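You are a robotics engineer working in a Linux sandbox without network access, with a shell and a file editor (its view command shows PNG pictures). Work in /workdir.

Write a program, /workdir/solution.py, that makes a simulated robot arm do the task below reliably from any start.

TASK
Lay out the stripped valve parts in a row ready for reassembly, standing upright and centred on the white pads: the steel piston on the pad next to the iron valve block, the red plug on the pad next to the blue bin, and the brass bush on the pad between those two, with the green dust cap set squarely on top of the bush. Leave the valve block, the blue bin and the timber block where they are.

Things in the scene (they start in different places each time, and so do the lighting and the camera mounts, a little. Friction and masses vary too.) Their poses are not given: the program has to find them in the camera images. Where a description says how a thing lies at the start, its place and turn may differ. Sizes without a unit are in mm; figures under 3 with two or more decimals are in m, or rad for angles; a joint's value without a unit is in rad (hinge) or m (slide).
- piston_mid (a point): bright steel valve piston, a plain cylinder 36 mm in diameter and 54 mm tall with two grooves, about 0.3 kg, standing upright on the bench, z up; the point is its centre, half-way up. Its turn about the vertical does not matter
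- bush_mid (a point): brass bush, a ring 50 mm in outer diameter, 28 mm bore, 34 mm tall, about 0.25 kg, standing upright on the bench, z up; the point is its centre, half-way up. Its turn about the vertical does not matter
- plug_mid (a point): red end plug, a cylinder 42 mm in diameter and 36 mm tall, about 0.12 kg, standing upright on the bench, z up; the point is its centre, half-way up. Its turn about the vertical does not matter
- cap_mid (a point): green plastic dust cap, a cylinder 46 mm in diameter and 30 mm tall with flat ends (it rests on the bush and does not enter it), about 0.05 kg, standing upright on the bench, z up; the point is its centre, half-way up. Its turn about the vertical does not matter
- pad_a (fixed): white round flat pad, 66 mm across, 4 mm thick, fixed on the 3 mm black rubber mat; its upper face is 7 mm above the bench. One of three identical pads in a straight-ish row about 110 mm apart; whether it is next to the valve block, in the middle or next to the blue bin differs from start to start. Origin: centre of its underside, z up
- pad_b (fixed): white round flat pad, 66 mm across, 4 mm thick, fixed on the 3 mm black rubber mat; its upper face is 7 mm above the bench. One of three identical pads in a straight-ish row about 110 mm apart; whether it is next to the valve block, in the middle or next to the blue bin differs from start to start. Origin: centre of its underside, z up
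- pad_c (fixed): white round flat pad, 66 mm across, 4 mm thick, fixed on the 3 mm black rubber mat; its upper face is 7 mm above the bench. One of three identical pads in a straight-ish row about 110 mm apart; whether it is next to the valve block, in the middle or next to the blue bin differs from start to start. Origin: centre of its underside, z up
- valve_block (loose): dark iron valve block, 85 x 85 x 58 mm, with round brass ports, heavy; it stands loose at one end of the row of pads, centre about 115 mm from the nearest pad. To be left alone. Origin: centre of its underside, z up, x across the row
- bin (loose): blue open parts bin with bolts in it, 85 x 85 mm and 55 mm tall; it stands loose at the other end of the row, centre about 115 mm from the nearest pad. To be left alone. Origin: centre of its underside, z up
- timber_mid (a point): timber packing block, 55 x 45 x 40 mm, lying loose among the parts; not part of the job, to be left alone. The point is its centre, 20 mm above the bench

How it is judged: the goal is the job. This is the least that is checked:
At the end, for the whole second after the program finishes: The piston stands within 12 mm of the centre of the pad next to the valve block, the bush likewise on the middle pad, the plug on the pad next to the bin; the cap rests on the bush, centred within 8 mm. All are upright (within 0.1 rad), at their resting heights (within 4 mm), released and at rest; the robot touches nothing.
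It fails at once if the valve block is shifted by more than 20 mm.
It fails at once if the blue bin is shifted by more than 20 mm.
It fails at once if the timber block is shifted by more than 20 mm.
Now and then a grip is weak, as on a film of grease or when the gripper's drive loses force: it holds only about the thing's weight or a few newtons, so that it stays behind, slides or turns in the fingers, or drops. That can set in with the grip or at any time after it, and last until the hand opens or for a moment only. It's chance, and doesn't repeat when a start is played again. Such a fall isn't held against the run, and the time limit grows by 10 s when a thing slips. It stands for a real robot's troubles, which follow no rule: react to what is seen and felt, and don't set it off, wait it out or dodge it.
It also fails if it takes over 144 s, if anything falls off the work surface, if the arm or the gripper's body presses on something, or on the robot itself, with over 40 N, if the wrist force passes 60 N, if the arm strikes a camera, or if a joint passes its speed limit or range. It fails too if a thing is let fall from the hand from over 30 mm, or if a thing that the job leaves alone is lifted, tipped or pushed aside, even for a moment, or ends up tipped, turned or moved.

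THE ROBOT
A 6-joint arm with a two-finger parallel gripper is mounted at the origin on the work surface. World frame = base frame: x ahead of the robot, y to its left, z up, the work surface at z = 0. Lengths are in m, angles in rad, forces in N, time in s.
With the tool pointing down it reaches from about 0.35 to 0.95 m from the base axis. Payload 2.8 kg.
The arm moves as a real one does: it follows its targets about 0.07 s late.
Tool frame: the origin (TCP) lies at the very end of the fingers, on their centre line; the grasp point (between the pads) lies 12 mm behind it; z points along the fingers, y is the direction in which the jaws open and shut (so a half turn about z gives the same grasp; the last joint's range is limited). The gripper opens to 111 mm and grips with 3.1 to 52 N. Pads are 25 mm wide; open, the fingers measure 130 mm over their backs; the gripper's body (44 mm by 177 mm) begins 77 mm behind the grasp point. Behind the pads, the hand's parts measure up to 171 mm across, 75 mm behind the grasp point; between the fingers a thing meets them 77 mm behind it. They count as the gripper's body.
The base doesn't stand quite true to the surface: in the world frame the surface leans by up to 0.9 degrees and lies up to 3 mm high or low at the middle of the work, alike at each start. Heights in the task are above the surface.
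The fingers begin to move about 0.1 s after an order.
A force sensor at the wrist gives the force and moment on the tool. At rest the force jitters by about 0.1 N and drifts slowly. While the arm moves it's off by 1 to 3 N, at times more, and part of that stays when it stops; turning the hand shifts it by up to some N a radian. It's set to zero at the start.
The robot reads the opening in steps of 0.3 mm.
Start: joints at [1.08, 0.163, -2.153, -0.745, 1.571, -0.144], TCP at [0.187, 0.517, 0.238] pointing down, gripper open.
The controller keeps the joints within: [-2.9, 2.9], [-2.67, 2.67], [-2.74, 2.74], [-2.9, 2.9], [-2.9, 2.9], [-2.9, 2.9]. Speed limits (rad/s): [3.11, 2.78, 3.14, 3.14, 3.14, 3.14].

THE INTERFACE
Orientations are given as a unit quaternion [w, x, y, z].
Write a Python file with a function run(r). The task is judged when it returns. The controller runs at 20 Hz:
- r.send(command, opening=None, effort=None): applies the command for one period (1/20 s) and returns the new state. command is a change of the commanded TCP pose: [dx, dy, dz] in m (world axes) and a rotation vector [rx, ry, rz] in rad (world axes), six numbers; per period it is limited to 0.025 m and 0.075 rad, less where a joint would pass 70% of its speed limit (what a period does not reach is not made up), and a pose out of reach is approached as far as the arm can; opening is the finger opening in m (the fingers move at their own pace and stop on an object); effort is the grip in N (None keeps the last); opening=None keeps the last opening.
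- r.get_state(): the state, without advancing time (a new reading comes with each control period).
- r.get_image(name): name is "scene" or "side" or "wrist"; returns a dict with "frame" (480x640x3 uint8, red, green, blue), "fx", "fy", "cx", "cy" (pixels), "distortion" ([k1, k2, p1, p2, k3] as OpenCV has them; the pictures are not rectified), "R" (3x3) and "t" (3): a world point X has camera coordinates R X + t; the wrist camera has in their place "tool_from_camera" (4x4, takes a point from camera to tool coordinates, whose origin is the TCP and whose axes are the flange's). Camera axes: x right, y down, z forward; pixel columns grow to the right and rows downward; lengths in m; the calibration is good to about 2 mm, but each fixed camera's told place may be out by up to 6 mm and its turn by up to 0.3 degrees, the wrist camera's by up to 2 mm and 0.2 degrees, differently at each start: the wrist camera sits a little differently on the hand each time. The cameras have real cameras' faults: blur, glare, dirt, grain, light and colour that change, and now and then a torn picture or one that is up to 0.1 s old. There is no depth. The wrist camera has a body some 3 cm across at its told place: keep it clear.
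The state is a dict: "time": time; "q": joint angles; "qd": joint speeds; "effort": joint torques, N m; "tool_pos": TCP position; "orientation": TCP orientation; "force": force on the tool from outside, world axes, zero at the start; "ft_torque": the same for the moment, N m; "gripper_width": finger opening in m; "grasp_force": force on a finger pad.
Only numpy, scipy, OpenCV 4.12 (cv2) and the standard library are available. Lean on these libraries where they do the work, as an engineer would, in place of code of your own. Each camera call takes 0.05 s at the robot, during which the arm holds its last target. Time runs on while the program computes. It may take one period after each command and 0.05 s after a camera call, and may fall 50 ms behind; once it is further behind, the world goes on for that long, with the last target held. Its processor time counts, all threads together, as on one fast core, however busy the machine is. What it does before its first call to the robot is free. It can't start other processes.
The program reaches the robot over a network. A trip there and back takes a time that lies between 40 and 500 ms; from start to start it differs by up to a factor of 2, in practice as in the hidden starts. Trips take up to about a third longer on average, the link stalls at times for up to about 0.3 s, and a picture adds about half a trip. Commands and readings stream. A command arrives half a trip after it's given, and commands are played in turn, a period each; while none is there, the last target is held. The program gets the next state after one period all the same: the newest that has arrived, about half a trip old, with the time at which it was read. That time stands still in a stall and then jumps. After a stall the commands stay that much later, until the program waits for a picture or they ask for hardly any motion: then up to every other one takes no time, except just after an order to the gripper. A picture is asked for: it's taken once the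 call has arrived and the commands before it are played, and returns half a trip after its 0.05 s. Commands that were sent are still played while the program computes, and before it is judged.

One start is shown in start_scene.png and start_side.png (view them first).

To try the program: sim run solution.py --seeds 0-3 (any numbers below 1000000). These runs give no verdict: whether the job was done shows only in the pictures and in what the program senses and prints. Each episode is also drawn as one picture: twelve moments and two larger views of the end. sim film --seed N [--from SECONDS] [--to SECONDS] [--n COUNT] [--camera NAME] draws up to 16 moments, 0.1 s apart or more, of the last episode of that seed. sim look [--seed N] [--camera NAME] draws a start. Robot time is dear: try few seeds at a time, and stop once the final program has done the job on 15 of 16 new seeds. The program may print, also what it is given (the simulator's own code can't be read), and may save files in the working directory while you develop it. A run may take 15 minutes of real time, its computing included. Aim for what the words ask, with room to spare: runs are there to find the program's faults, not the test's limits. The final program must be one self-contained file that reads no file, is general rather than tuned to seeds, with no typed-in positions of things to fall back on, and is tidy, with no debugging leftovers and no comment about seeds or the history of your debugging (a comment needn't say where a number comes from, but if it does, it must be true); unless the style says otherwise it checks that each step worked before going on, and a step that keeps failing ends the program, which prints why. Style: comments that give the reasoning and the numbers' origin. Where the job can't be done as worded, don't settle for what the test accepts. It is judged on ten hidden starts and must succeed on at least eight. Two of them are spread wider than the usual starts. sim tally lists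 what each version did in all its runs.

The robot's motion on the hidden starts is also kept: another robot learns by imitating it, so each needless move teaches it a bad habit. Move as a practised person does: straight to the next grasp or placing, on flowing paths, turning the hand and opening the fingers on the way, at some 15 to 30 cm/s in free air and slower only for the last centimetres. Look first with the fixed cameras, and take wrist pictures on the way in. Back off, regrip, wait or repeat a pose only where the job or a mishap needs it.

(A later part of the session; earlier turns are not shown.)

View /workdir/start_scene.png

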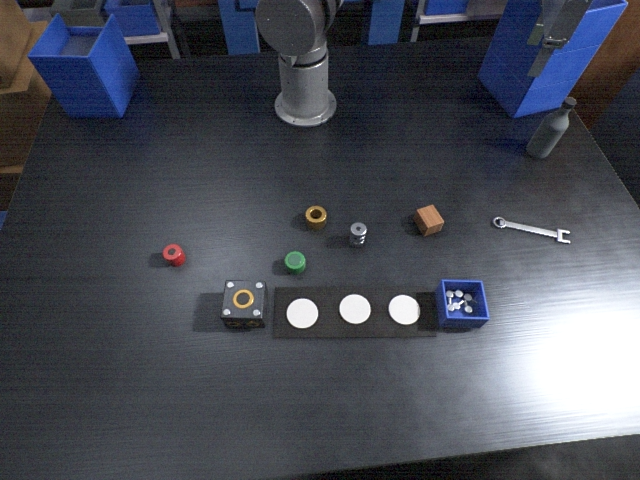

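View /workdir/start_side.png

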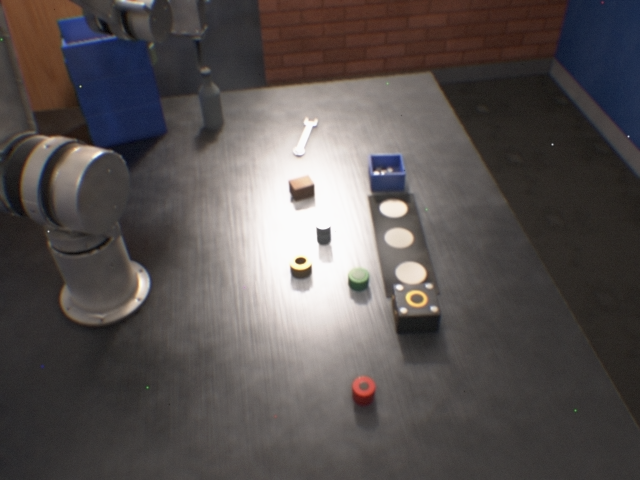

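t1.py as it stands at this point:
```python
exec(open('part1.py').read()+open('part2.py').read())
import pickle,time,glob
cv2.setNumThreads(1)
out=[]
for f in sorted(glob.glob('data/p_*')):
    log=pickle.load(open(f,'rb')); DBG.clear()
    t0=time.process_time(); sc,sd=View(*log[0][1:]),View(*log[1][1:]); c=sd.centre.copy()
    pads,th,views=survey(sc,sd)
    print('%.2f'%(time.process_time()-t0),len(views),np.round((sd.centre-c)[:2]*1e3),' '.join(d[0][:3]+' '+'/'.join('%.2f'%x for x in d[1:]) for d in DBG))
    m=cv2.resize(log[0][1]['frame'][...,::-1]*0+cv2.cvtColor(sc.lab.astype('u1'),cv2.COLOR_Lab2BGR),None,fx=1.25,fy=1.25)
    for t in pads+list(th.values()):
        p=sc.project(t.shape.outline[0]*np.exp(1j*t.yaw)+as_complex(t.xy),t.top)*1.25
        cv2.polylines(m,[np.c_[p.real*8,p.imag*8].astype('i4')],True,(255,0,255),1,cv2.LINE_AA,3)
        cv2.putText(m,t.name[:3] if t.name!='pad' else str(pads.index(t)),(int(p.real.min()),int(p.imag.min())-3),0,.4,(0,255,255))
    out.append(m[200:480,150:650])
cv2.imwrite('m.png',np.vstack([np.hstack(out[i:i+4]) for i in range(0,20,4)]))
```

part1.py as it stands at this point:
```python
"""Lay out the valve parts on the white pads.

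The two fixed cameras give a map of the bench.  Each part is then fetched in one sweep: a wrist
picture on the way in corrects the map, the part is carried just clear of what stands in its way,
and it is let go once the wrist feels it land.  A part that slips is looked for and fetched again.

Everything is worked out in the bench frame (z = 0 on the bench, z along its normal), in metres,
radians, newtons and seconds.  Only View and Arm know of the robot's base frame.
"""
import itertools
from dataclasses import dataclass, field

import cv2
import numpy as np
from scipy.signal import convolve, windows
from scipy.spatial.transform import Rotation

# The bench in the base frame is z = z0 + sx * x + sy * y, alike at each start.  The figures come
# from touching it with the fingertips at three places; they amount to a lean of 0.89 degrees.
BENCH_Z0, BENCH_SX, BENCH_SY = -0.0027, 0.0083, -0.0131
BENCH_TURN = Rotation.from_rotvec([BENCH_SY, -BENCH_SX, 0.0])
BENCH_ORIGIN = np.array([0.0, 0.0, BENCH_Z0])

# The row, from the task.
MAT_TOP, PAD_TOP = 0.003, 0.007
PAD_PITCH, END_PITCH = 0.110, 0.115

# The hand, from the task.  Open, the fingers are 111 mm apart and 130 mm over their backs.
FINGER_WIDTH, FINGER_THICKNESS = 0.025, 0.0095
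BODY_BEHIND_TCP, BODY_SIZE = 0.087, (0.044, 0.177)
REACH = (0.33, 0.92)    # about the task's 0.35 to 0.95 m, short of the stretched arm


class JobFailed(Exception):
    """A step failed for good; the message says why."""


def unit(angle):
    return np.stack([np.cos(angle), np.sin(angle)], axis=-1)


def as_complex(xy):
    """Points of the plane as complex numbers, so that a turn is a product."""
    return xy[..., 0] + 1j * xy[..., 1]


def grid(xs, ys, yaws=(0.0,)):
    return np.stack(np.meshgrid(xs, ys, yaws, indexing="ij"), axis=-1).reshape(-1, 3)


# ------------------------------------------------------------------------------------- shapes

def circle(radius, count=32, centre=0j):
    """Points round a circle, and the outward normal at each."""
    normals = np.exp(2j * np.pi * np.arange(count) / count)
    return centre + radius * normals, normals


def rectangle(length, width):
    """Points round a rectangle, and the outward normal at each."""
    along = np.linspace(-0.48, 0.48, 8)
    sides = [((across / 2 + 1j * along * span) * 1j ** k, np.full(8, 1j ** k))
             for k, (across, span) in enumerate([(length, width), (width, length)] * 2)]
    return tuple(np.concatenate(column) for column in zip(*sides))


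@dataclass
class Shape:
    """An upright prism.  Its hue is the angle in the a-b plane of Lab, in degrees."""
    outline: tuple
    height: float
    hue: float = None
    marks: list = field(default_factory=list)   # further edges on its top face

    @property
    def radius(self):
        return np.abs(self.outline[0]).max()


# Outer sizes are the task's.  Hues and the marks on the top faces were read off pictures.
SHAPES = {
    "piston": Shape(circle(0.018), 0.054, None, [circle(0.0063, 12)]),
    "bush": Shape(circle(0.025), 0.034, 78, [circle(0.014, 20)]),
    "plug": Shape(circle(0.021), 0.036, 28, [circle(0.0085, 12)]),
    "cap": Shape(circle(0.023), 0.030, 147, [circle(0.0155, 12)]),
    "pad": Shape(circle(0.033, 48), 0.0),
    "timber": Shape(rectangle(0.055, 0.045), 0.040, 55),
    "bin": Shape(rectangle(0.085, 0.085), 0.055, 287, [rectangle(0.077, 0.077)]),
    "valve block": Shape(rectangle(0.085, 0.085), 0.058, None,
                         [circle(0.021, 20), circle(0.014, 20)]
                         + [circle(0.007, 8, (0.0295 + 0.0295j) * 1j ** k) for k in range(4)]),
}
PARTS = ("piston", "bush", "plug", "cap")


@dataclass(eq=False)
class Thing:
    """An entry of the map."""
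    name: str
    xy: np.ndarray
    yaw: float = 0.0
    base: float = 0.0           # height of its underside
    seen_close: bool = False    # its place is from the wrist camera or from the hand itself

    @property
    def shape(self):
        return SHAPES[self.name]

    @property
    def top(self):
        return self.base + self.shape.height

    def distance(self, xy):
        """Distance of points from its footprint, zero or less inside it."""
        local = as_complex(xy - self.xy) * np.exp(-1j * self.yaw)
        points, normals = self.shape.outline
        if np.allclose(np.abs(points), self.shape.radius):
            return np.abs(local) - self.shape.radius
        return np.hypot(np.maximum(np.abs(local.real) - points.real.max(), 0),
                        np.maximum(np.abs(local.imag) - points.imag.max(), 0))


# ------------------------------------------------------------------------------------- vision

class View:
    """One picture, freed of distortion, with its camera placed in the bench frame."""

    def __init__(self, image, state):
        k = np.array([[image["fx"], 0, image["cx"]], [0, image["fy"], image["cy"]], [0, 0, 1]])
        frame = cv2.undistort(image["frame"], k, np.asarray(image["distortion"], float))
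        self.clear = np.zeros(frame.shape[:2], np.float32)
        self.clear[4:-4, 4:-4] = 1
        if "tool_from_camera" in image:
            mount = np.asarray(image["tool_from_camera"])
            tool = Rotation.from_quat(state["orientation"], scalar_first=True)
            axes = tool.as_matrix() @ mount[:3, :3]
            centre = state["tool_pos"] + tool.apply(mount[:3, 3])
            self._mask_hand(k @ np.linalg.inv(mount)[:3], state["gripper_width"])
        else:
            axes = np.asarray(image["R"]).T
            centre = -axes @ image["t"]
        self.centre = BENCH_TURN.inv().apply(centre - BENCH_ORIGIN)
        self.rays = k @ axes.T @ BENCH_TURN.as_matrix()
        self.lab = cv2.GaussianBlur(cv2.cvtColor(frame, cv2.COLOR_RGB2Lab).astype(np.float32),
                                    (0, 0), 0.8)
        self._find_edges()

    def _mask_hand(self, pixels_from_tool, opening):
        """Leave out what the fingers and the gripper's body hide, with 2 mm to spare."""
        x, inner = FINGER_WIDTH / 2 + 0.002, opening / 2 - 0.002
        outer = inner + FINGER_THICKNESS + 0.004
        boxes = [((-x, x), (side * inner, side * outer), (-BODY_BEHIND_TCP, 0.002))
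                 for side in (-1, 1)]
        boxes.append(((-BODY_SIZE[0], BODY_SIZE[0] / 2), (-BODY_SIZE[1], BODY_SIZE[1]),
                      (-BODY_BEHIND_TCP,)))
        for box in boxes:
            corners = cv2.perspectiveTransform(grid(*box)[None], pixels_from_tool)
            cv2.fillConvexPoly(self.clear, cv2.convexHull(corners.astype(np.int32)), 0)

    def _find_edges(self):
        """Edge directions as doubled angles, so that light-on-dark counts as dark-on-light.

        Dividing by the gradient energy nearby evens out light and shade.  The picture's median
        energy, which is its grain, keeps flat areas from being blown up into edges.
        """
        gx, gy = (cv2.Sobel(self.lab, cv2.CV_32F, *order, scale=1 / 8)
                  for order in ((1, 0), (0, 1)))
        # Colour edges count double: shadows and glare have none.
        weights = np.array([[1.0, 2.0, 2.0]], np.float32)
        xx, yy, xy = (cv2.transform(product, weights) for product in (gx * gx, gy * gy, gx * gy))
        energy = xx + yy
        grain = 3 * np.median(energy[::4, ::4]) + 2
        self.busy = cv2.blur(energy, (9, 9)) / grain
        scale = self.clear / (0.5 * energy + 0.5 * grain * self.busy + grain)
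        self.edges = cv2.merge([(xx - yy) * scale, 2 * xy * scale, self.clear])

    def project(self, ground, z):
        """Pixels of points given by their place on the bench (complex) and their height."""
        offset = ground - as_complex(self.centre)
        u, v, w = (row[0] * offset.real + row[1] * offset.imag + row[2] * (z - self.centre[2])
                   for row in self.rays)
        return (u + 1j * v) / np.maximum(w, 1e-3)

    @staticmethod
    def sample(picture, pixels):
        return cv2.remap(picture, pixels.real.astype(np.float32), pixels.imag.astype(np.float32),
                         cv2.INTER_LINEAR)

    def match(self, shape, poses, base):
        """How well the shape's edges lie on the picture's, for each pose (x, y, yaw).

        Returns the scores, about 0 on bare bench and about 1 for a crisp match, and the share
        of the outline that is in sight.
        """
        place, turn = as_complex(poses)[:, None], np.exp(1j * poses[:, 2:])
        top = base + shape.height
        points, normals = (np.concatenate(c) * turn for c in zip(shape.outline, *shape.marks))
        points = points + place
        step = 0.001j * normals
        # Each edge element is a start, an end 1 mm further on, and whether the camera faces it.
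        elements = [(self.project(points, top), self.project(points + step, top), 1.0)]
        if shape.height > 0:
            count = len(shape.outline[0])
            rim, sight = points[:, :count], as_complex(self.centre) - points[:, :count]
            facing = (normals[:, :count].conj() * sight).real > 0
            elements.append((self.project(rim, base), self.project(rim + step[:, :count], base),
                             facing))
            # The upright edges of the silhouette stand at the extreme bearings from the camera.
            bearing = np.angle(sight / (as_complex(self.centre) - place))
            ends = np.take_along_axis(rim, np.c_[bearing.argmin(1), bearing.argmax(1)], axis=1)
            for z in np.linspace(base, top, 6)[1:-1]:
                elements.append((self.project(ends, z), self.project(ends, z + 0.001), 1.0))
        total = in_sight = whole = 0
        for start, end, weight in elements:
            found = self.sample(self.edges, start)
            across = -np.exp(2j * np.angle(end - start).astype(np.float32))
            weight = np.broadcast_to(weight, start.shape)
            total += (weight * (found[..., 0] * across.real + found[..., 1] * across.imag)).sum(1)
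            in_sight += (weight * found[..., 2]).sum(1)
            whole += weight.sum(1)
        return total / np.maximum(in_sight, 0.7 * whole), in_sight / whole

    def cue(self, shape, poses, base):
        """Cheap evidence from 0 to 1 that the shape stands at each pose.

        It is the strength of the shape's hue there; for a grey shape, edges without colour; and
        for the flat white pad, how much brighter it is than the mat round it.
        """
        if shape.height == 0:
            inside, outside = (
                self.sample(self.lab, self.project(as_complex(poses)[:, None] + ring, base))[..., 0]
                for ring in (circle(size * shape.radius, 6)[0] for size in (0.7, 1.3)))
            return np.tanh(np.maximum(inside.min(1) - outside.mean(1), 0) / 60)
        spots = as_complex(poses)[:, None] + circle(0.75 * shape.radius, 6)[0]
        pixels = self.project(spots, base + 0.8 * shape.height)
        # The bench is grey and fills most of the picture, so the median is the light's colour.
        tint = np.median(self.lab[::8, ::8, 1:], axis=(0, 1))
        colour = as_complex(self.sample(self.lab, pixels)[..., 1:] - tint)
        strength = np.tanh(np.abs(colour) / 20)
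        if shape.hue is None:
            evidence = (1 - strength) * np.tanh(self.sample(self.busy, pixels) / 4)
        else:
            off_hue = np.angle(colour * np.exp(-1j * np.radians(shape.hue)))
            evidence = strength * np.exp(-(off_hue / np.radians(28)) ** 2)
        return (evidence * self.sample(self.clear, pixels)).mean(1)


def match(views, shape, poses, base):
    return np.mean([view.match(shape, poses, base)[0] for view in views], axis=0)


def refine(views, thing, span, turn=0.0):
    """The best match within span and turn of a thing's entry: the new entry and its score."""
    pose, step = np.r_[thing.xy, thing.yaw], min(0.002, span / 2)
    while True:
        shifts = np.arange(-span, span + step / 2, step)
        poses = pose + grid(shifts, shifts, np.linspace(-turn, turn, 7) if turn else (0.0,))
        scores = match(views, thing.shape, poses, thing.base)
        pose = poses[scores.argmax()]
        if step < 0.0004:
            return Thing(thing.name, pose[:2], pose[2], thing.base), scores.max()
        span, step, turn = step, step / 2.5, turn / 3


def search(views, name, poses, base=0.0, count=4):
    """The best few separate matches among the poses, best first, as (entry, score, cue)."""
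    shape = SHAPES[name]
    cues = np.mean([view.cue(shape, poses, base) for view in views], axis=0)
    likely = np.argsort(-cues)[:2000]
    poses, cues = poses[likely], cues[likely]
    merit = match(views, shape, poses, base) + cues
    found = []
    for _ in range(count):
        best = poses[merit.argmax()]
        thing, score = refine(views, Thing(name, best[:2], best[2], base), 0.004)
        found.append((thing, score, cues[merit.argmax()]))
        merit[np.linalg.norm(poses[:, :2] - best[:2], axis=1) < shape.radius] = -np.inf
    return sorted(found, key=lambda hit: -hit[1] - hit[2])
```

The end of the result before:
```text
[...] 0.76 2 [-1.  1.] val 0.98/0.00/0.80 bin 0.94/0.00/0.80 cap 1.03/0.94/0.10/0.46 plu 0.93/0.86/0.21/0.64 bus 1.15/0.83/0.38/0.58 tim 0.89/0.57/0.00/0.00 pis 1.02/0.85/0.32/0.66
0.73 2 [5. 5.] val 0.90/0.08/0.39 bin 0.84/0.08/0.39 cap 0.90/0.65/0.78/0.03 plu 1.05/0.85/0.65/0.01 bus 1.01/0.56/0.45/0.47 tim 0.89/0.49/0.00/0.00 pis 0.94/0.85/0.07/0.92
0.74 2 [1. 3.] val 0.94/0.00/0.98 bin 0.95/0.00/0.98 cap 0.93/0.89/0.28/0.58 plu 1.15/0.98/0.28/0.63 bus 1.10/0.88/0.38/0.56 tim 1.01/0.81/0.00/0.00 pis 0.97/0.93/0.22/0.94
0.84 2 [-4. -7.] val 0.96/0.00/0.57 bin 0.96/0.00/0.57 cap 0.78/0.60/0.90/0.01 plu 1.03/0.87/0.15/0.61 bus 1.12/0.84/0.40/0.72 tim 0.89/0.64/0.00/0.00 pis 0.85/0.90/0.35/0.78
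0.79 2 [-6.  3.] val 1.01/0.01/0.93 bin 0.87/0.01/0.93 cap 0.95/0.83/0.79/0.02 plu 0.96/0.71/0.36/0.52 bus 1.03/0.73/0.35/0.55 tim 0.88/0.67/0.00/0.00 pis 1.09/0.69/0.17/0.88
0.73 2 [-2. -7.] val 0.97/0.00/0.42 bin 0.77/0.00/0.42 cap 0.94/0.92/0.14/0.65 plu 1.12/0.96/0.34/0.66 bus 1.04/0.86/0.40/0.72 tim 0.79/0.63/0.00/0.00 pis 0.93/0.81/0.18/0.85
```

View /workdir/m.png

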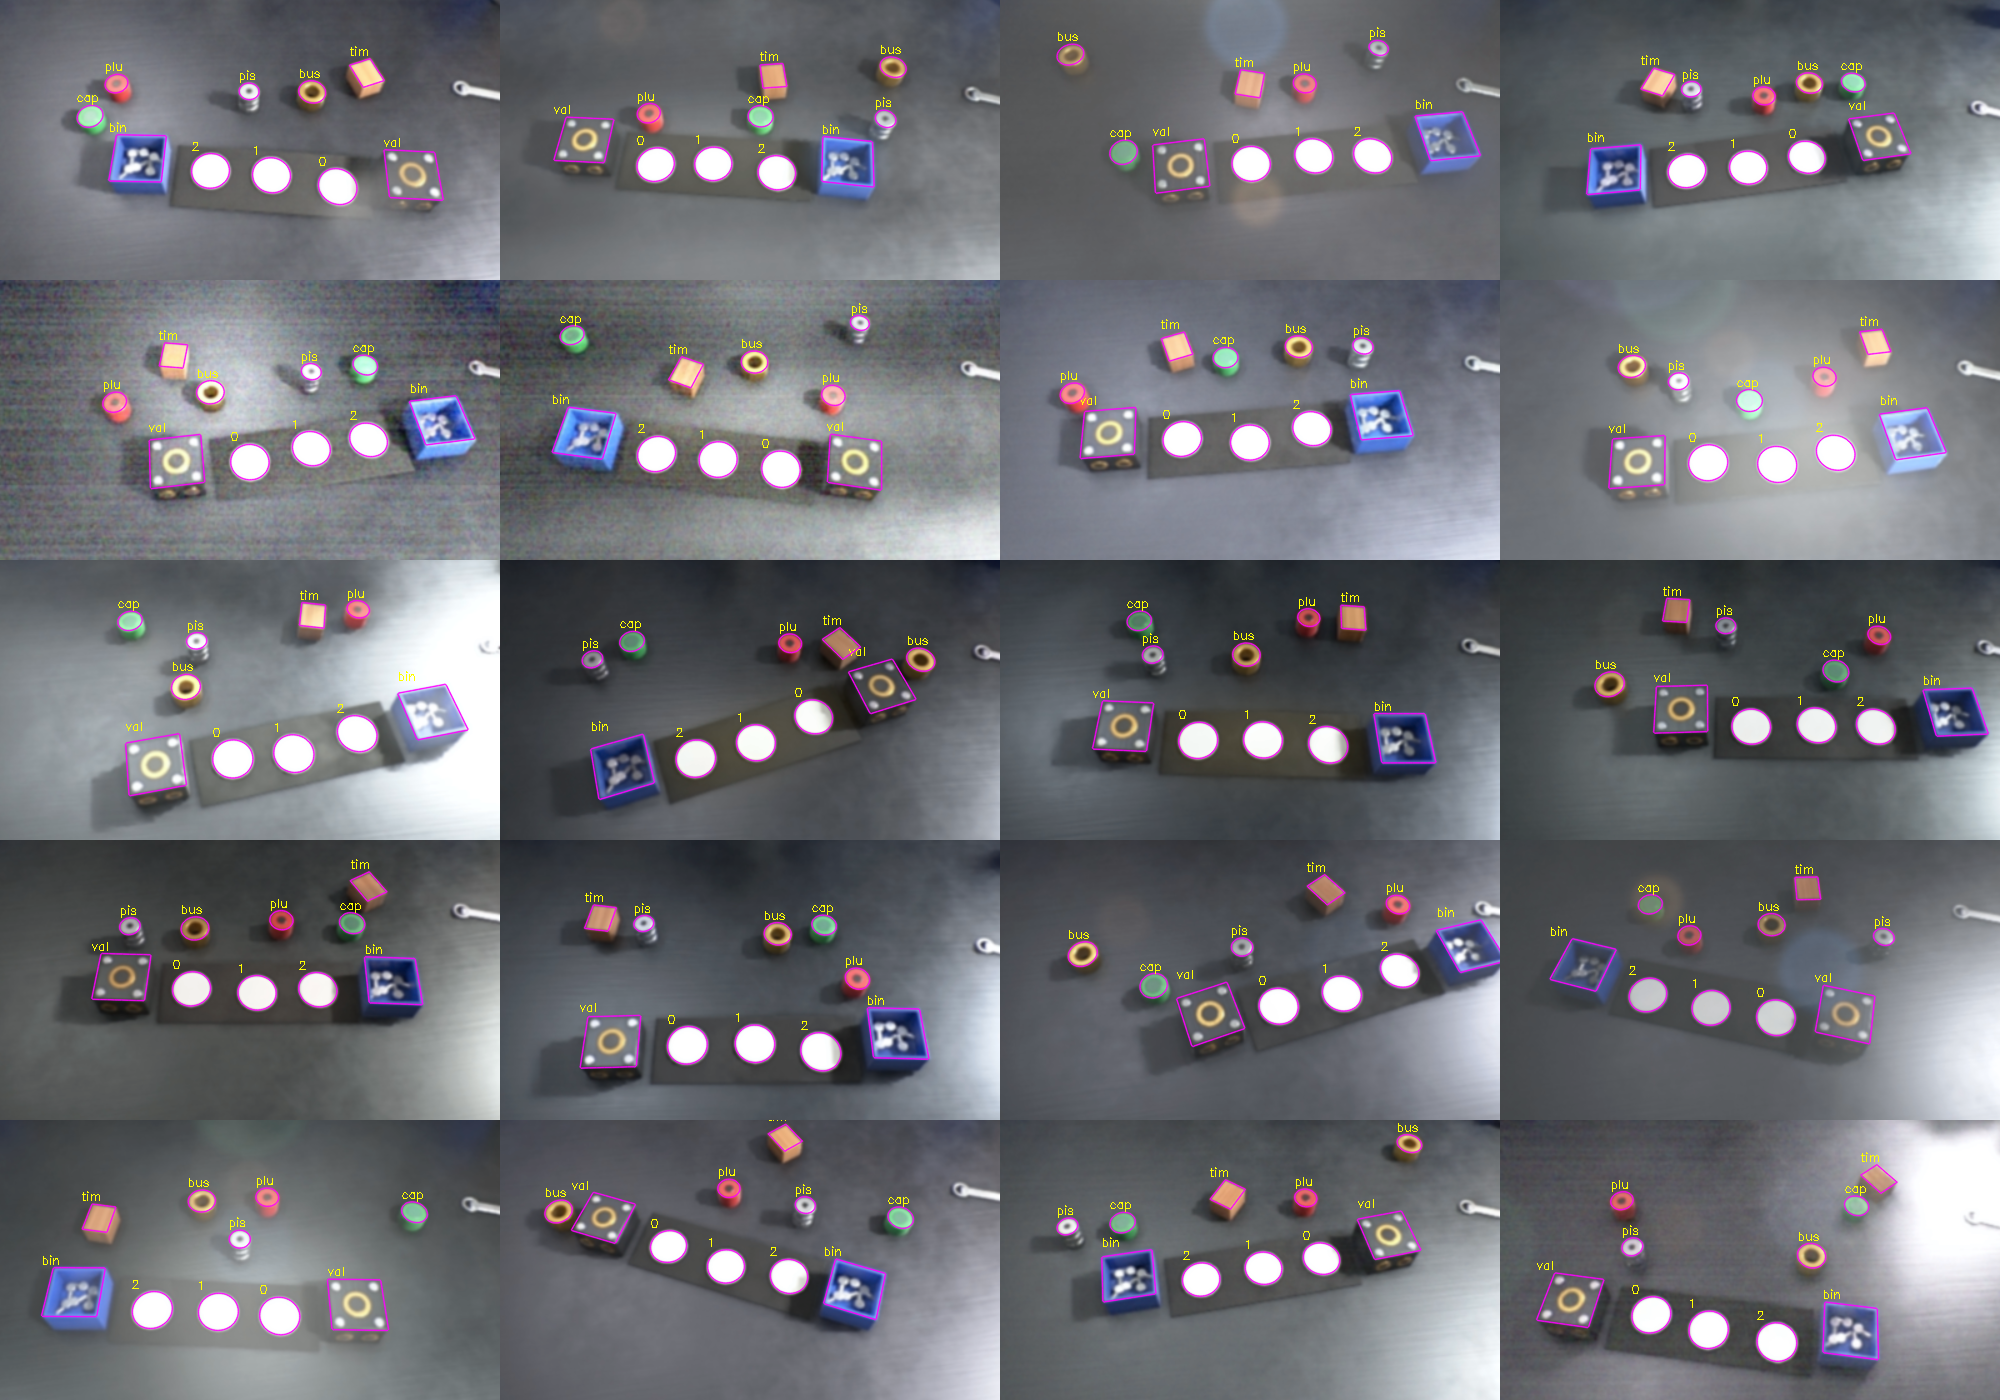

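```bash
cd /workdir; python3 - <<'E'
s=open('part1.py').read()
s=s[:s.index("def match(views, shape")]
s=s.replace("from scipy.signal import convolve, windows\n","from scipy.signal import convolve, windows\nfrom scipy.spatial import ConvexHull\n")
s=s.replace('''

class JobFailed''','''
# In practice pictures a true match scored 0.75 to 1.4, and the best false one of the right colour
# under 0.6.  The colour cue of a true match was 0.45 or more, that of a wrong part under 0.1.
MATCHED, COLOUR_SEEN = 0.6, 0.25

PERIOD = 0.05
# Paths are rounded by a half-second Hann window.  That keeps the acceleration near 1 m/s^2; at
# 3 m/s^2 the arm was seen to overshoot by 6 mm.
ROUNDING = windows.hann(11)[1:-1] / windows.hann(11).sum()
TRAVEL, LIFT, LOWER, ARRIVE = 0.28, 0.20, 0.15, 0.05
# Contact stiffens by some 25 N a millimetre and is acted on 0.2 s late, so a part is landed at a
# speed that overruns by only about a millimetre.
CREEP = 0.006
TURN_RATE = 1.0         # the controller allows 1.5 rad/s
HOVER = 0.085           # fingertips' height for the wrist picture: 27 mm over the valve block
HEADROOM = 0.028        # over things passed; the rounding takes up to 10 mm of it
GRIP_HEIGHT = 0.007     # fingertips over a part's underside: a deep grip that still clears the mat
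JAW_GAP = 0.011         # either side of a part, several times the wrist camera's error
# Ample for the piston's 3 N, yet a part that lands early slides in the fingers long before the
# wrist's limit of 60 N.
GRIP_FORCE = 14.0
TOUCH_FORCE = 4.0       # just above the sensor's 1 to 3 N of error in motion
ON_PAD, ON_BUSH = 0.007, 0.005      # redo beyond these; the task allows 12 and 8 mm
TRIES = 5
TIME_LIMIT = 144.0


class JobFailed''')
s+='''def match(views, shape, poses, base):
    return np.mean([view.match(shape, poses, base)[0] for view in views], axis=0)


def refine(views, thing, span, turn=0.0):
    """Find a thing within span and turn of its entry, coarse to fine, to a third of a mm."""
    pose, step = thing.pose[0], 0.002
    while True:
        shifts = step * np.arange(-np.ceil(span / step), np.ceil(span / step) + 1)
        poses = pose + grid(shifts, shifts, np.linspace(-turn, turn, 7) if turn else (0.0,))
        scores = match(views, thing.shape, poses, thing.base)
        pose = poses[scores.argmax()]
        if step < 0.0004:
            break
        span, step, turn = step, step / 2.5, turn / 3
    cue = np.mean([view.cue(thing.shape, pose[None], thing.base) for view in views])
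    return Thing(thing.name, pose[:2], pose[2], thing.base, score=scores.max(), cue=cue)


def search(views, name, poses, base=0.0, count=2):
    """The best few separate matches among the poses, best first."""
    shape = SHAPES[name]
    cues = np.mean([view.cue(shape, poses, base) for view in views], axis=0)
    likely = np.argsort(-cues)[:1200]
    poses = poses[likely]
    merit = np.maximum(match(views, shape, poses, base), 0) * cues[likely]
    found = []
    for _ in range(count):
        best = poses[merit.argmax()]
        found.append(refine(views, Thing(name, best[:2], best[2], base), 0.004))
        merit[np.linalg.norm(poses[:, :2] - best[:2], axis=1) < shape.radius] = 0
    return sorted(found, key=lambda thing: -thing.merit)


def align(view, landmarks):
    """Shift a fixed camera so that it agrees with the map; says whether it saw enough for that.

    Its told place and turn are out by up to 6 mm and 0.3 degrees, which from a metre away moves
    everything on the bench by nearly the same centimetre or so.
    """
    fits = [(thing, refine([view], thing, 0.022)) for thing in landmarks]
    shifts = [thing.xy - seen.xy for thing, seen in fits if seen.score > MATCHED]
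    if len(shifts) < 2:
        return False
    view.centre[:2] += np.median(shifts, axis=0)
    return True


# ------------------------------------------------------------------------------------- the map

def reachable_poses():
    """A 5 mm grid over the bench ahead of the robot, as far as the hand reaches."""
    poses = grid(np.arange(0.25, REACH[1], 0.005), np.arange(-0.55, 0.55, 0.005))
    radius = np.abs(as_complex(poses))
    return poses[(radius > REACH[0]) & (radius < REACH[1])]


def find_pads(view):
    """The best three white discs that form a row of about the right pitch."""
    discs = [disc for disc in search([view], "pad", reachable_poses(), PAD_TOP, 5) if disc.sure]
    rows = [(a, b, c) for a, b, c in itertools.permutations(discs, 3)
            if np.linalg.norm(b.xy - (a.xy + c.xy) / 2) < 0.4 * PAD_PITCH
            and abs(np.linalg.norm(c.xy - a.xy) / 2 - PAD_PITCH) < 0.3 * PAD_PITCH]
    if not rows:
        raise JobFailed("the row of three pads is not to be seen")
    return max(rows, key=lambda row: sum(pad.merit for pad in row))


def find_ends(view, pads):
    """The pads in order from the valve block to the bin, and those two: the blue end is the bin."""
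    def beyond(name, row):
        yaw = np.angle(as_complex(row[2].xy - row[0].xy))
        return Thing(name, row[2].xy + END_PITCH * unit(yaw), yaw)

    pads = max(pads, pads[::-1],
               key=lambda row: view.cue(SHAPES["bin"], beyond("bin", row).pose, 0.0)[0])
    ends = []
    for guess in beyond("valve block", pads[::-1]), beyond("bin", pads):
        ends.append(refine([view], refine([view], guess, 0.03), 0.004, 0.4))
        if ends[-1].score < MATCHED:
            raise JobFailed(f"the {guess.name} is not to be seen at the end of the row")
    return pads, ends


class Layout:
    """Where everything stands, first as the fixed cameras see it."""

    def __init__(self, scene, side):
        # The scene camera looks steeply down on the row, so it is the reference.  The side
        # camera's second line of sight tells a standing part from flat clutter and glare.
        self.pads, ends = find_ends(scene, find_pads(scene))
        views = [scene, side] if align(side, self.pads) else [scene]
        self.things = {end.name: end for end in ends}
        # The plainest colours come first and rule their places out for the rest.
        for name in ("cap", "plug", "bush", "timber", "piston"):
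            seen = self._find_on_bench(views, name)
            if not seen.sure:
                seen = self._find_on_bench([scene], name)
            if not seen.sure:
                raise JobFailed(f"the {name} is not to be seen")
            self.things[name] = seen

    def _find_on_bench(self, views, name):
        poses = reachable_poses()
        for other in self.entries():
            poses = poses[other.distance(poses[:, :2]) > 0.5 * SHAPES[name].radius]
        seen = search(views, name, poses)[0]
        if name == "timber":
            seen = refine(views, refine(views, seen, 0.008, np.pi / 2), 0.002, 0.3)
        return seen

    def entries(self):
        return [*self.pads, *self.things.values()]

    def obstacles(self, part):
        return [thing for thing in self.things.values() if thing is not part]

    def seat(self, name):
        """What the part is to stand on."""
        return dict(zip(PARTS, (*self.pads, self.things["bush"])))[name]

    def offset(self, part):
        return np.linalg.norm(part.xy - self.seat(part.name).xy)

    def is_seated(self, part):
        return (np.isclose(part.base, self.seat(part.name).top)
                and self.offset(part) < (ON_BUSH if part.name == "cap" else ON_PAD))

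    def support(self, part, xy):
        """Height of what a part would come to rest on at each of the points."""
        # The mat shows in the pictures as a strip 110 mm wide under the pads.
        height = MAT_TOP * np.any([pad.distance(xy) < 0.025 for pad in self.pads], axis=0)
        for other in self.entries():
            if other is not part:
                height = np.where(other.distance(xy) <= 0, np.maximum(height, other.top), height)
        return height

    def correct(self, view):
        """Update the map from a wrist picture; returns the entries that the picture confirms."""
        first = not any(thing.seen_close for thing in self.entries())
        confirmed = []
        # Round things are quick to fit and give the fixed cameras' error; the boxes follow it.
        for group in [*self.pads, *(self.things[name] for name in PARTS)], \\
                [self.things[name] for name in ("timber", "bin", "valve block")]:
            shifts = []
            for thing in group:
                if view.match(thing.shape, thing.pose, thing.base)[1][0] < 0.7:
                    continue
                seen = refine([view], thing, 0.022 if first else 0.010)
                if seen.sure:
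                    if not thing.seen_close:
                        shifts.append(seen.xy - thing.xy)
                    thing.xy, thing.seen_close = seen.xy, True
                    confirmed.append(thing)
            for thing in self.entries():
                if shifts and not thing.seen_close:
                    thing.xy = thing.xy + np.mean(shifts, axis=0)
            first = False
        return confirmed

    def relocate(self, part, views):
        """Look for a part that has strayed, on whatever it may have landed; says if it is found."""
        poses = reachable_poses()
        heights = self.support(part, poses[:, :2])
        seen = max((search([view], part.name, poses[heights == base], base)[0]
                    for view in views for base in np.unique(heights)), key=lambda t: t.merit)
        if seen.sure:
            part.xy, part.base = seen.xy, float(self.support(part, seen.xy))
        return seen.sure


# ------------------------------------------------------------------------------------- motion

def timed_path(start, legs):
    """Targets (x, y, z, yaw), one a period, along legs of (end, speed), the corners rounded."""
    points = np.array([start] + [end for end, _ in legs])
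    steps = np.diff(points, axis=0)
    durations = np.maximum(np.linalg.norm(steps[:, :3], axis=1) / [speed for _, speed in legs],
                           np.abs(steps[:, 3]) / TURN_RATE)
    times = np.r_[0, np.cumsum(durations)]
    margin = (len(ROUNDING) - 1) * PERIOD
    ticks = np.arange(PERIOD - margin, times[-1] + margin + PERIOD, PERIOD)
    raw = np.column_stack([np.interp(ticks, times, column) for column in points.T])
    return convolve(raw, ROUNDING[:, None], mode="valid", method="direct")


def crossing(start, end, obstacles, radius, hang):
    """Legs from start to end (x, y, z, yaw): straight, but over what stands within radius.

    hang is how far the load reaches below the fingertips.
    """
    share = np.linspace(0, 1, 41)
    points = start + share[:, None] * (end - start)
    # A chord could pass nearer to the base than the arm can fold, so it is bowed outward.
    distance = np.abs(as_complex(points))
    points[:, :2] *= np.maximum(1, min(REACH[0] + 0.06, distance[0], distance[-1]) / distance)[:, None]
    for thing in obstacles:
        near = thing.distance(points[:, :2]) < radius
        points[near, 2] = np.maximum(points[near, 2], thing.top + HEADROOM + hang)
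    # The shortest way over them all is a string pulled taut: the top of their convex hull.
    hull = ConvexHull(np.r_[np.c_[share, points[:, 2]], [[0, -1], [1, -1]]]).vertices
    corners = np.sort(hull[hull < len(share)])
    points[:, 2] = np.interp(share, share[corners], points[corners, 2])
    return [(points[0], LIFT)] + [(point, TRAVEL) for point in points[1:]]


def finger_gap(xy, yaws, opening, obstacles):
    """Room between the fingers and the nearest obstacle, for each yaw of the hand at xy."""
    outline = rectangle(FINGER_WIDTH, opening + 2 * FINGER_THICKNESS)[0]
    points = as_complex(xy) + outline * np.exp(1j * np.atleast_1d(yaws))[:, None]
    points = np.stack([points.real, points.imag], axis=-1)
    return np.min([thing.distance(points).min(1) for thing in obstacles], axis=0)


def choose_grip(xy, part, obstacles, yaw_now):
    """Yaw and opening that leave the fingers room at xy, with as little turning as may be."""
    # Within 115 degrees of straight out from the base, the last joint is far from its stops.
    outward = np.angle(as_complex(xy))
    yaws = np.r_[yaw_now, outward + np.radians(np.arange(-115, 116, 5))]
    for gap in JAW_GAP, 0.008, 0.006:
        opening = 2 * (part.shape.radius + gap)
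        room = finger_gap(xy, yaws, opening, obstacles)
        # Room counts up to 12 mm, each millimetre as much as half a radian of turning.  With the
        # yaw near zero, the wrist camera faces the row and takes in the pads as well.
        best = np.argmin(-500 * np.minimum(room, 0.012) + np.abs(yaws - yaw_now)
                         + 1.5 * np.maximum(np.abs(yaws) - 0.35, 0))
        if room[best] > gap - 0.002:
            break
    return yaws[best], opening


class Arm:
    """The robot, with the hand square to the bench: a pose is (x, y, z, yaw)."""

    def __init__(self, robot):
        self.robot = robot
        self.state = robot.get_state()
        self.attitude = Rotation.from_quat(self.state["orientation"], scalar_first=True)
        ahead = (BENCH_TURN.inv() * self.attitude).apply([1, 0, 0])
        self.target = np.r_[self.position, np.arctan2(ahead[1], ahead[0])]
        self.last_step = np.zeros(4)
        # The hand starts square to the base; this difference is faded out on the first move.
        self.lean = (self.attitude * self._square(self.target[3]).inv()).as_rotvec()

    @staticmethod
    def _square(yaw):
        return BENCH_TURN * Rotation.from_euler("xz", [np.pi, yaw])

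    @property
    def position(self):
        return BENCH_TURN.inv().apply(self.state["tool_pos"] - BENCH_ORIGIN)

    @property
    def width(self):
        return self.state["gripper_width"]

    def step(self, target, opening=None):
        self.lean *= 0.85
        attitude = Rotation.from_rotvec(self.lean) * self._square(target[3])
        self.last_step = target - self.target
        command = np.r_[BENCH_TURN.apply(self.last_step[:3]),
                        (attitude * self.attitude.inv()).as_rotvec()]
        self.target, self.attitude = target, attitude
        self.state = self.robot.send(command, opening=opening,
                                     effort=None if opening is None else GRIP_FORCE)

    def path(self, legs):
        return timed_path(self.target, legs)

    def brake(self):
        """Stop in 0.2 s, but stop any descent at once."""
        step = self.last_step.copy()
        step[2] = max(step[2], 0)
        if np.linalg.norm(step[:3]) > 0.001:
            for share in 0.75, 0.5, 0.25:
                self.step(self.target + share * step)

    def wait_for(self, condition, seconds=2.0):
        for _ in range(round(seconds / PERIOD)):
            if condition():
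                return True
            self.step(self.target)
        return False

    def look(self, camera):
        image = self.robot.get_image(camera)
        self.state = self.robot.get_state()
        return View(image, self.state)


# ------------------------------------------------------------------------------------- the job

class Job:
    def __init__(self, robot):
        self.arm = Arm(robot)
        self.layout = self.survey()
        self.cap_start = self.layout.things["cap"].xy
        self.placed = []        # parts let go on their seats, in that order
        self.tries = dict.fromkeys(PARTS, 0)

    def say(self, text):
        print(f"{self.arm.state['time']:5.1f} s  {text}")

    def survey(self):
        """Map the bench, with fresh pictures if one is torn or spoilt."""
        for _ in range(TRIES):
            try:
                return Layout(self.arm.look("scene"), self.arm.look("side"))
            except JobFailed as error:
                failure = error
        raise failure

    def next_part(self):
        """The first part of the shortest round of those left, with the cap after the bush."""
        def length(order):
            stops = [self.arm.target[:2]]
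            for part in order:
                stops += [part.xy, self.layout.seat("bush" if part is cap else part.name).xy]
            return np.linalg.norm(np.diff(stops, axis=0), axis=1).sum()

        cap, bush = self.layout.things["cap"], self.layout.things["bush"]
        left = [self.layout.things[name] for name in PARTS
                if self.layout.things[name] not in self.placed]
        # A part that has strayed may be in the way of the others, so it goes first.
        strays = [part for part in left if self.tries[part.name] and part is not cap]
        if strays:
            return strays[0]
        return min((order for order in itertools.permutations(left)
                    if not (cap in order and bush in order[order.index(cap):])), key=length)[0]

    def go_over(self, xy, yaw, opening, height=HOVER):
        """Rise clear, cross with the hand empty, come down to the height and take a picture."""
        arm, obstacles = self.arm, self.layout.obstacles(None)
        end = np.r_[xy, height, yaw]
        # Coming in from above makes the last motion one along the line of sight, where a picture
        # that is 0.1 s old does least harm.
        above = end + [0, 0, min(0.015, 0.2 * np.linalg.norm(xy - arm.target[:2])), 0]
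        legs = crossing(arm.target, above, obstacles, max(opening, arm.width) / 2 + 0.02, 0.0)
        clear = min(legs[0][0][2], height) - HEADROOM / 2
        for target in arm.path(legs + [(end, LOWER)]):
            arm.step(target, opening if target[2] > clear else None)
        arm.step(end, opening)
        return arm.look("wrist")

    def fixed_views(self):
        """Fresh pictures from the fixed cameras, taken only as they are needed."""
        for camera in "scene", "side":
            view = self.arm.look(camera)
            if align(view, self.layout.pads):
                yield view

    def check(self, part, confirmed):
        """See that a part that was let go stands on its seat; if not, it is to be done again."""
        found = part in confirmed
        if not found:
            for view in self.fixed_views():
                seen = refine([view], part, 0.010)
                if seen.sure:
                    part.xy, found = seen.xy, True
                    break
        if found and self.layout.is_seated(part):
            self.say(f"{part.name} seen {self.layout.offset(part) * 1000:.1f} mm from centre")
            return True
        self.say(f"{part.name} is not seen on its seat")
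        self.placed.remove(part)
        return False

    def find_stray(self, part, view):
        """Widen the search: the wrist picture, the fixed cameras, then a look from higher up."""
        if (self.layout.relocate(part, [view])
                or any(self.layout.relocate(part, [fixed]) for fixed in self.fixed_views())):
            return
        view = self.go_over(part.xy, self.arm.target[3], 0.11, 0.28)
        if not self.layout.relocate(part, [view, *self.fixed_views()]):
            raise JobFailed(f"the {part.name} is nowhere to be seen standing upright")

    def approach(self, part):
        """Hover over the part and fix its place from the wrist.  Returns the entries confirmed."""
        for _ in range(TRIES):
            yaw, opening = choose_grip(part.xy, part, self.layout.obstacles(part),
                                       self.arm.target[3])
            view = self.go_over(part.xy, yaw, opening, max(HOVER, part.top + HEADROOM))
            confirmed = self.layout.correct(view)
            if part not in confirmed:
                self.find_stray(part, view)
            elif np.linalg.norm(part.xy - self.arm.target[:2]) < 0.03:
                return confirmed
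        raise JobFailed(f"the wrist camera can't get a fix on the {part.name}")

    def grip(self, part):
        """Come down round the part and close on it; says whether it is between the fingers."""
        arm, obstacles = self.arm, self.layout.obstacles(part)
        yaw, opening = choose_grip(part.xy, part, obstacles, arm.target[3])
        if finger_gap(part.xy, yaw, opening, obstacles)[0] < 0.002:
            raise JobFailed(f"there is no room for the fingers round the {part.name}")
        over_pad = finger_gap(part.xy, yaw, opening, self.layout.pads)[0] < 0.003
        end = np.r_[part.xy, max(part.base + GRIP_HEIGHT, over_pad * (PAD_TOP + 0.005)), yaw]
        # The sideways correction is over before the fingertips are down among the things.
        path = arm.path([(np.r_[part.xy, arm.target[2] - 0.008, yaw], 2 * ARRIVE),
                         (end + [0, 0, 0.008, 0], LOWER), (end, ARRIVE)])
        rest = arm.state["force"][2]
        for left, target in zip(range(len(path), 0, -1), path):
            # The fingers take 0.25 s to start and cross the gap, so they are ordered that early.
            arm.step(target, opening if left > 4 else 0.0)
            if arm.state["force"][2] - rest > 3 * TOUCH_FORCE:
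                return False
        diameter = 2 * part.shape.radius
        arm.wait_for(lambda: arm.width < diameter - 0.005
                     or (arm.state["grasp_force"] > GRIP_FORCE / 2
                         and arm.width < diameter + 0.002), 1.0)
        return abs(arm.width - diameter) < 0.005

    def carry(self, part, xy, base):
        """Carry the held part to stand at xy on the given height; says whether it got there."""
        arm, diameter = self.arm, 2 * part.shape.radius
        obstacles = [thing for thing in self.layout.obstacles(part) if thing.distance(xy) > 0]
        hang = arm.target[2] - part.base
        yaw, opening = choose_grip(xy, part, obstacles, arm.target[3])
        end = np.r_[xy, base + hang, yaw]
        # The lift is straight up until the fingertips are well over the part's top, so that a
        # part that stays behind is not dragged over.  The crossing ends with them just under its
        # top-to-be, so that one that slides down from there on is still between the fingers, not
        # beneath them.
        legs = crossing(np.r_[part.xy, part.top + 0.02, arm.target[3]],
                        np.r_[xy, base + part.shape.height - 0.002, yaw],
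                        obstacles, part.shape.radius + 0.022, hang)
        legs += [(end + [0, 0, 0.010, 0], LOWER), (end + [0, 0, 0.001, 0], ARRIVE),
                 (end - [0, 0, 0.004, 0], CREEP)]
        forces, lost, landed = [], False, False
        for target in arm.path(legs):
            arm.step(target)
            forces.append(arm.state["force"][2])
            lost = arm.width < diameter - 0.005
            landed = (np.linalg.norm(arm.position[:2] - xy) < 0.01
                      and forces[-1] - np.median(forces[-12:]) > TOUCH_FORCE)
            if lost or landed:
                break
        felt = arm.position
        arm.brake()
        if lost:
            part.xy = felt[:2]
            part.base = float(self.layout.support(part, part.xy))
            self.say(f"{part.name} slipped out of the fingers")
            return False
        # A weak grip can't press hard enough to be felt.  The part is down all the same, since
        # the path ends 4 mm under its resting height.
        self.say(f"{part.name} " + (f"felt to land {(felt[2] - end[2]) * 1000:+.1f} mm from the "
                                    "expected height" if landed else "set down unfelt"))
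        part.xy, part.base = xy.copy(), base
        self.release(opening)
        return True

    def release(self, opening):
        arm, held = self.arm, self.arm.width
        arm.step(arm.target, opening)
        if not arm.wait_for(lambda: arm.width > min(held + 0.002, opening - 0.002)):
            raise JobFailed("the fingers don't open")

    def run(self):
        arm, layout = self.arm, self.layout
        cap, bush = layout.things["cap"], layout.things["bush"]
        unchecked = []
        while unchecked or len(self.placed) < len(PARTS):
            if arm.state["time"] > TIME_LIMIT - 12:
                raise JobFailed("there is no time for another try")
            # A placing is checked in the pictures taken on the way in to the next part, or after
            # the last one from where the hand has withdrawn to.
            part = self.next_part() if len(self.placed) < len(PARTS) else None
            if part is None:
                confirmed = layout.correct(self.go_over(arm.target[:2], arm.target[3], 0.09, 0.14))
            else:
                confirmed = self.approach(part)
            results, unchecked = [self.check(done, confirmed) for done in unchecked], []
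            if part is None or not all(results):
                continue
            if layout.is_seated(part):
                self.placed.append(part)
                continue
            self.tries[part.name] += 1
            if self.tries[part.name] > TRIES:
                raise JobFailed(f"the {part.name} is not in place after {TRIES} tries")
            seat = layout.seat(part.name)
            if not self.grip(part):
                self.say(f"no grip on the {part.name}")
                self.release(2 * (part.shape.radius + JAW_GAP))
            elif self.carry(part, seat.xy, seat.top):
                self.placed.append(part)
                unchecked = [part]
        self.say("done")


def run(r):
    cv2.setNumThreads(1)
    try:
        Job(r).run()
    except JobFailed as error:
        print(f"Stopped: {error}.")
'''
s=s.replace('''    seen_close: bool = False    # its place is from the wrist camera or from the hand itself
''','''    seen_close: bool = False    # its place is from the wrist camera
    score: float = 0.0          # the evidence on which it was found: View.match and View.cue
    cue: float = 0.0

    @property
    def sure(self):
        return self.score > MATCHED and self.cue > COLOUR_SEEN

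    @property
    def merit(self):
        return self.score * self.cue

    @property
    def pose(self):
        return np.r_[self.xy, self.yaw][None]
''')
open('solution.py','w').write(s)
E
cat > dev.py <<'E'
import pickle, numpy as np
exec(open('/workdir/solution.py').read())
_run=run
class Spy:
    def __init__(s,r): s.r=r; s.tr=[]; s.im=[]; s.name=None
    def get_state(s): return s.r.get_state()
    def send(s,c,opening=None,effort=None):
        st=s.r.send(c,opening=opening,effort=effort); s.tr.append((np.array(c),opening,st)); return st
    def get_image(s,n):
        im=s.r.get_image(n); s.im.append((n,im,s.r.get_state(),len(s.tr)))
        if s.name is None: s.name='data/r_%d.pkl'%int(im['frame'].sum()); print(s.name)
        return im
def run(r):
    s=Spy(r)
    try: _run(s)
    finally: pickle.dump((s.im,s.tr),open(s.name,'wb'))
E
cat > t1.py <<'E'
from solution import *
import pickle,time,glob
cv2.setNumThreads(1)
for f in sorted(glob.glob('data/p_*')):
  log=pickle.load(open(f,'rb'))
  Ls=[]
  for k in (0,2):
    t0=time.process_time(); L=Layout(View(*log[k][1:3]),View(*log[k+1][1:3])); Ls.append(L)
  print('%.2f'%(time.process_time()-t0),' '.join('%s %.2f/%.2f'%(t.name[:3],t.score,t.cue) for t in L.entries()), 'rep %.1f'%(1e3*max(np.linalg.norm(a.xy-b.xy) for a,b in zip(*[l.entries() for l in Ls]))),end=' | ')
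  for n in PARTS:
    p=L.things[n]; y,o=choose_grip(p.xy,p,L.obstacles(p),0.3); print('%d/%.0f'%(np.degrees(y),finger_gap(p.xy,y,o,L.obstacles(p))[0]*1e3),end=' ')
  print()
E
python3 t1.py
```

```text
0.41 pad 1.46/0.98 pad 1.41/0.99 pad 1.44/0.99 val 0.91/0.82 bin 0.92/0.92 cap 1.02/0.91 plu 1.15/0.93 bus 1.10/0.70 tim 0.96/0.56 pis 1.03/0.85 rep 0.5 | 17/54 17/45 17/17 17/18 
0.42 pad 1.48/0.99 pad 1.51/0.99 pad 1.50/0.99 val 0.96/0.85 bin 0.87/0.81 cap 0.95/0.92 plu 1.11/0.96 bus 0.98/0.78 tim 0.94/0.72 pis 0.84/0.80 rep 1.4 | 17/19 17/85 17/20 17/31 
0.43 pad 1.53/0.98 pad 1.52/0.98 pad 1.50/0.98 val 0.85/0.86 bin 0.89/0.92 cap 1.03/0.89 plu 1.14/0.98 bus 1.01/0.86 tim 1.04/0.78 pis 0.82/0.84 rep 1.5 | 17/98 17/202 17/35 20/13 
0.43 pad 1.48/0.99 pad 1.43/0.99 pad 1.44/0.99 val 1.01/0.88 bin 0.95/0.96 cap 0.77/0.53 plu 0.99/0.74 bus 1.04/0.62 tim 0.86/0.71 pis 1.06/0.72 rep 0.3 | 17/12 17/17 17/28 17/16 
0.43 pad 1.14/0.97 pad 1.20/0.97 pad 1.15/0.97 val 0.73/0.47 bin 0.76/0.73 cap 0.91/0.88 plu 0.96/0.92 bus 1.05/0.37 tim 0.86/0.54 pis 0.88/0.79 rep 2.1 | 17/50 17/53 17/63 17/50 
0.43 pad 1.28/0.99 pad 1.29/0.98 pad 1.33/0.99 val 0.84/0.61 bin 0.79/0.77 cap 0.99/0.95 plu 0.93/0.87 bus 1.04/0.50 tim 0.85/0.67 pis 0.82/0.83 rep 0.9 | 17/108 17/49 17/63 17/159 
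0.46 pad 1.43/0.99 pad 1.39/0.98 pad 1.43/0.99 val 1.01/0.77 bin 0.91/0.88 cap 0.97/0.91 plu 1.18/0.94 bus 1.13/0.78 tim 1.02/0.56 pis 0.96/0.78 rep 0.5 | 17/50 17/52 17/47 17/17 
0.43 pad 1.43/0.93 pad 1.42/0.83 pad 1.38/0.80 val 1.00/0.91 bin 0.93/0.63 cap 0.99/0.84 plu 1.10/0.94 bus 1.08/0.78 tim 0.83/0.61 pis 0.93/0.77 rep 0.5 | 17/46 17/50 17/55 17/68 
0.45 pad 1.44/0.97 pad 1.43/0.96 pad 1.40/0.98 val 1.01/0.81 bin 0.91/0.73 cap 0.96/0.89 plu 1.02/0.94 bus 1.12/0.66 tim 0.86/0.46 pis 1.00/0.84 rep 0.3 | 17/33 17/40 17/20 17/93 
0.44 pad 1.53/0.96 pad 1.55/0.99 pad 1.53/0.99 val 1.00/0.80 bin 0.92/0.88 cap 1.03/0.88 plu 0.98/0.72 bus 0.92/0.68 tim 0.87/0.54 pis 1.01/0.66 rep 0.5 | 17/18 17/15 17/16 17/19 
0.49 pad 1.52/0.99 pad 1.52/0.99 pad 1.51/0.98 val 1.01/0.80 bin 0.91/0.88 cap 0.97/0.87 plu 1.00/0.72 bus 1.01/0.71 tim 0.97/0.62 pis 1.04/0.76 rep 0.4 | 17/63 17/78 17/18 17/68 
0.47 pad 1.53/1.00 pad 1.54/0.99 pad 1.51/1.00 val 0.96/0.83 bin 0.95/0.87 cap 0.85/0.76 plu 1.02/0.78 bus 1.11/0.94 tim 0.89/0.56 pis 0.97/0.91 rep 0.3 | 17/38 17/44 17/50 17/50 
0.46 pad 1.54/0.99 pad 1.54/0.99 pad 1.52/0.99 val 0.96/0.91 bin 0.90/0.90 cap 0.91/0.75 plu 0.96/0.69 bus 1.14/0.85 tim 0.88/0.52 pis 1.05/0.79 rep 0.5 | 17/31 17/48 17/64 17/12 
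0.49 pad 1.52/1.00 pad 1.50/1.00 pad 1.50/0.99 val 1.04/0.84 bin 0.90/0.88 cap 0.96/0.88 plu 1.11/0.97 bus 1.15/0.81 tim 0.94/0.72 pis 1.01/0.81 rep 0.3 | 17/25 17/23 17/50 17/23 
0.44 pad 1.52/0.99 pad 1.50/0.99 pad 1.49/0.99 val 0.97/0.71 bin 0.94/0.87 cap 1.02/0.94 plu 0.94/0.86 bus 1.14/0.80 tim 0.88/0.59 pis 1.01/0.86 rep 0.3 | 17/42 17/84 17/61 17/40 
0.45 pad 1.53/0.97 pad 1.55/0.97 pad 1.54/0.97 val 0.90/0.82 bin 0.85/0.71 cap 0.90/0.66 plu 1.05/0.88 bus 1.01/0.55 tim 0.89/0.49 pis 0.92/0.85 rep 0.2 | 17/89 17/27 17/67 17/69 
0.43 pad 1.50/0.95 pad 1.52/0.94 pad 1.49/0.97 val 0.94/0.81 bin 0.95/0.97 cap 0.93/0.88 plu 1.15/0.98 bus 1.10/0.90 tim 1.01/0.81 pis 0.97/0.93 rep 0.3 | 17/57 17/53 17/53 17/136 
0.48 pad 1.48/0.99 pad 1.48/0.99 pad 1.51/0.99 val 0.96/0.90 bin 0.96/0.91 cap 0.85/0.65 plu 1.00/0.83 bus 1.10/0.91 tim 0.92/0.69 pis 0.82/0.89 rep 0.4 | 17/93 17/14 17/94 17/95 
0.43 pad 1.49/0.99 pad 1.50/0.99 pad 1.47/0.99 val 1.02/0.89 bin 0.87/0.94 cap 0.96/0.84 plu 0.96/0.70 bus 1.03/0.73 tim 0.88/0.78 pis 1.08/0.70 rep 0.8 | 17/31 17/161 17/75 17/31 
0.43 pad 1.48/0.99 pad 1.50/0.99 pad 1.48/1.00 val 0.97/0.64 bin 0.77/0.82 cap 0.94/0.92 plu 1.11/0.96 bus 1.03/0.85 tim 0.81/0.63 pis 0.94/0.83 rep 0.2 | 17/42 17/79 17/87 -5/13
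```

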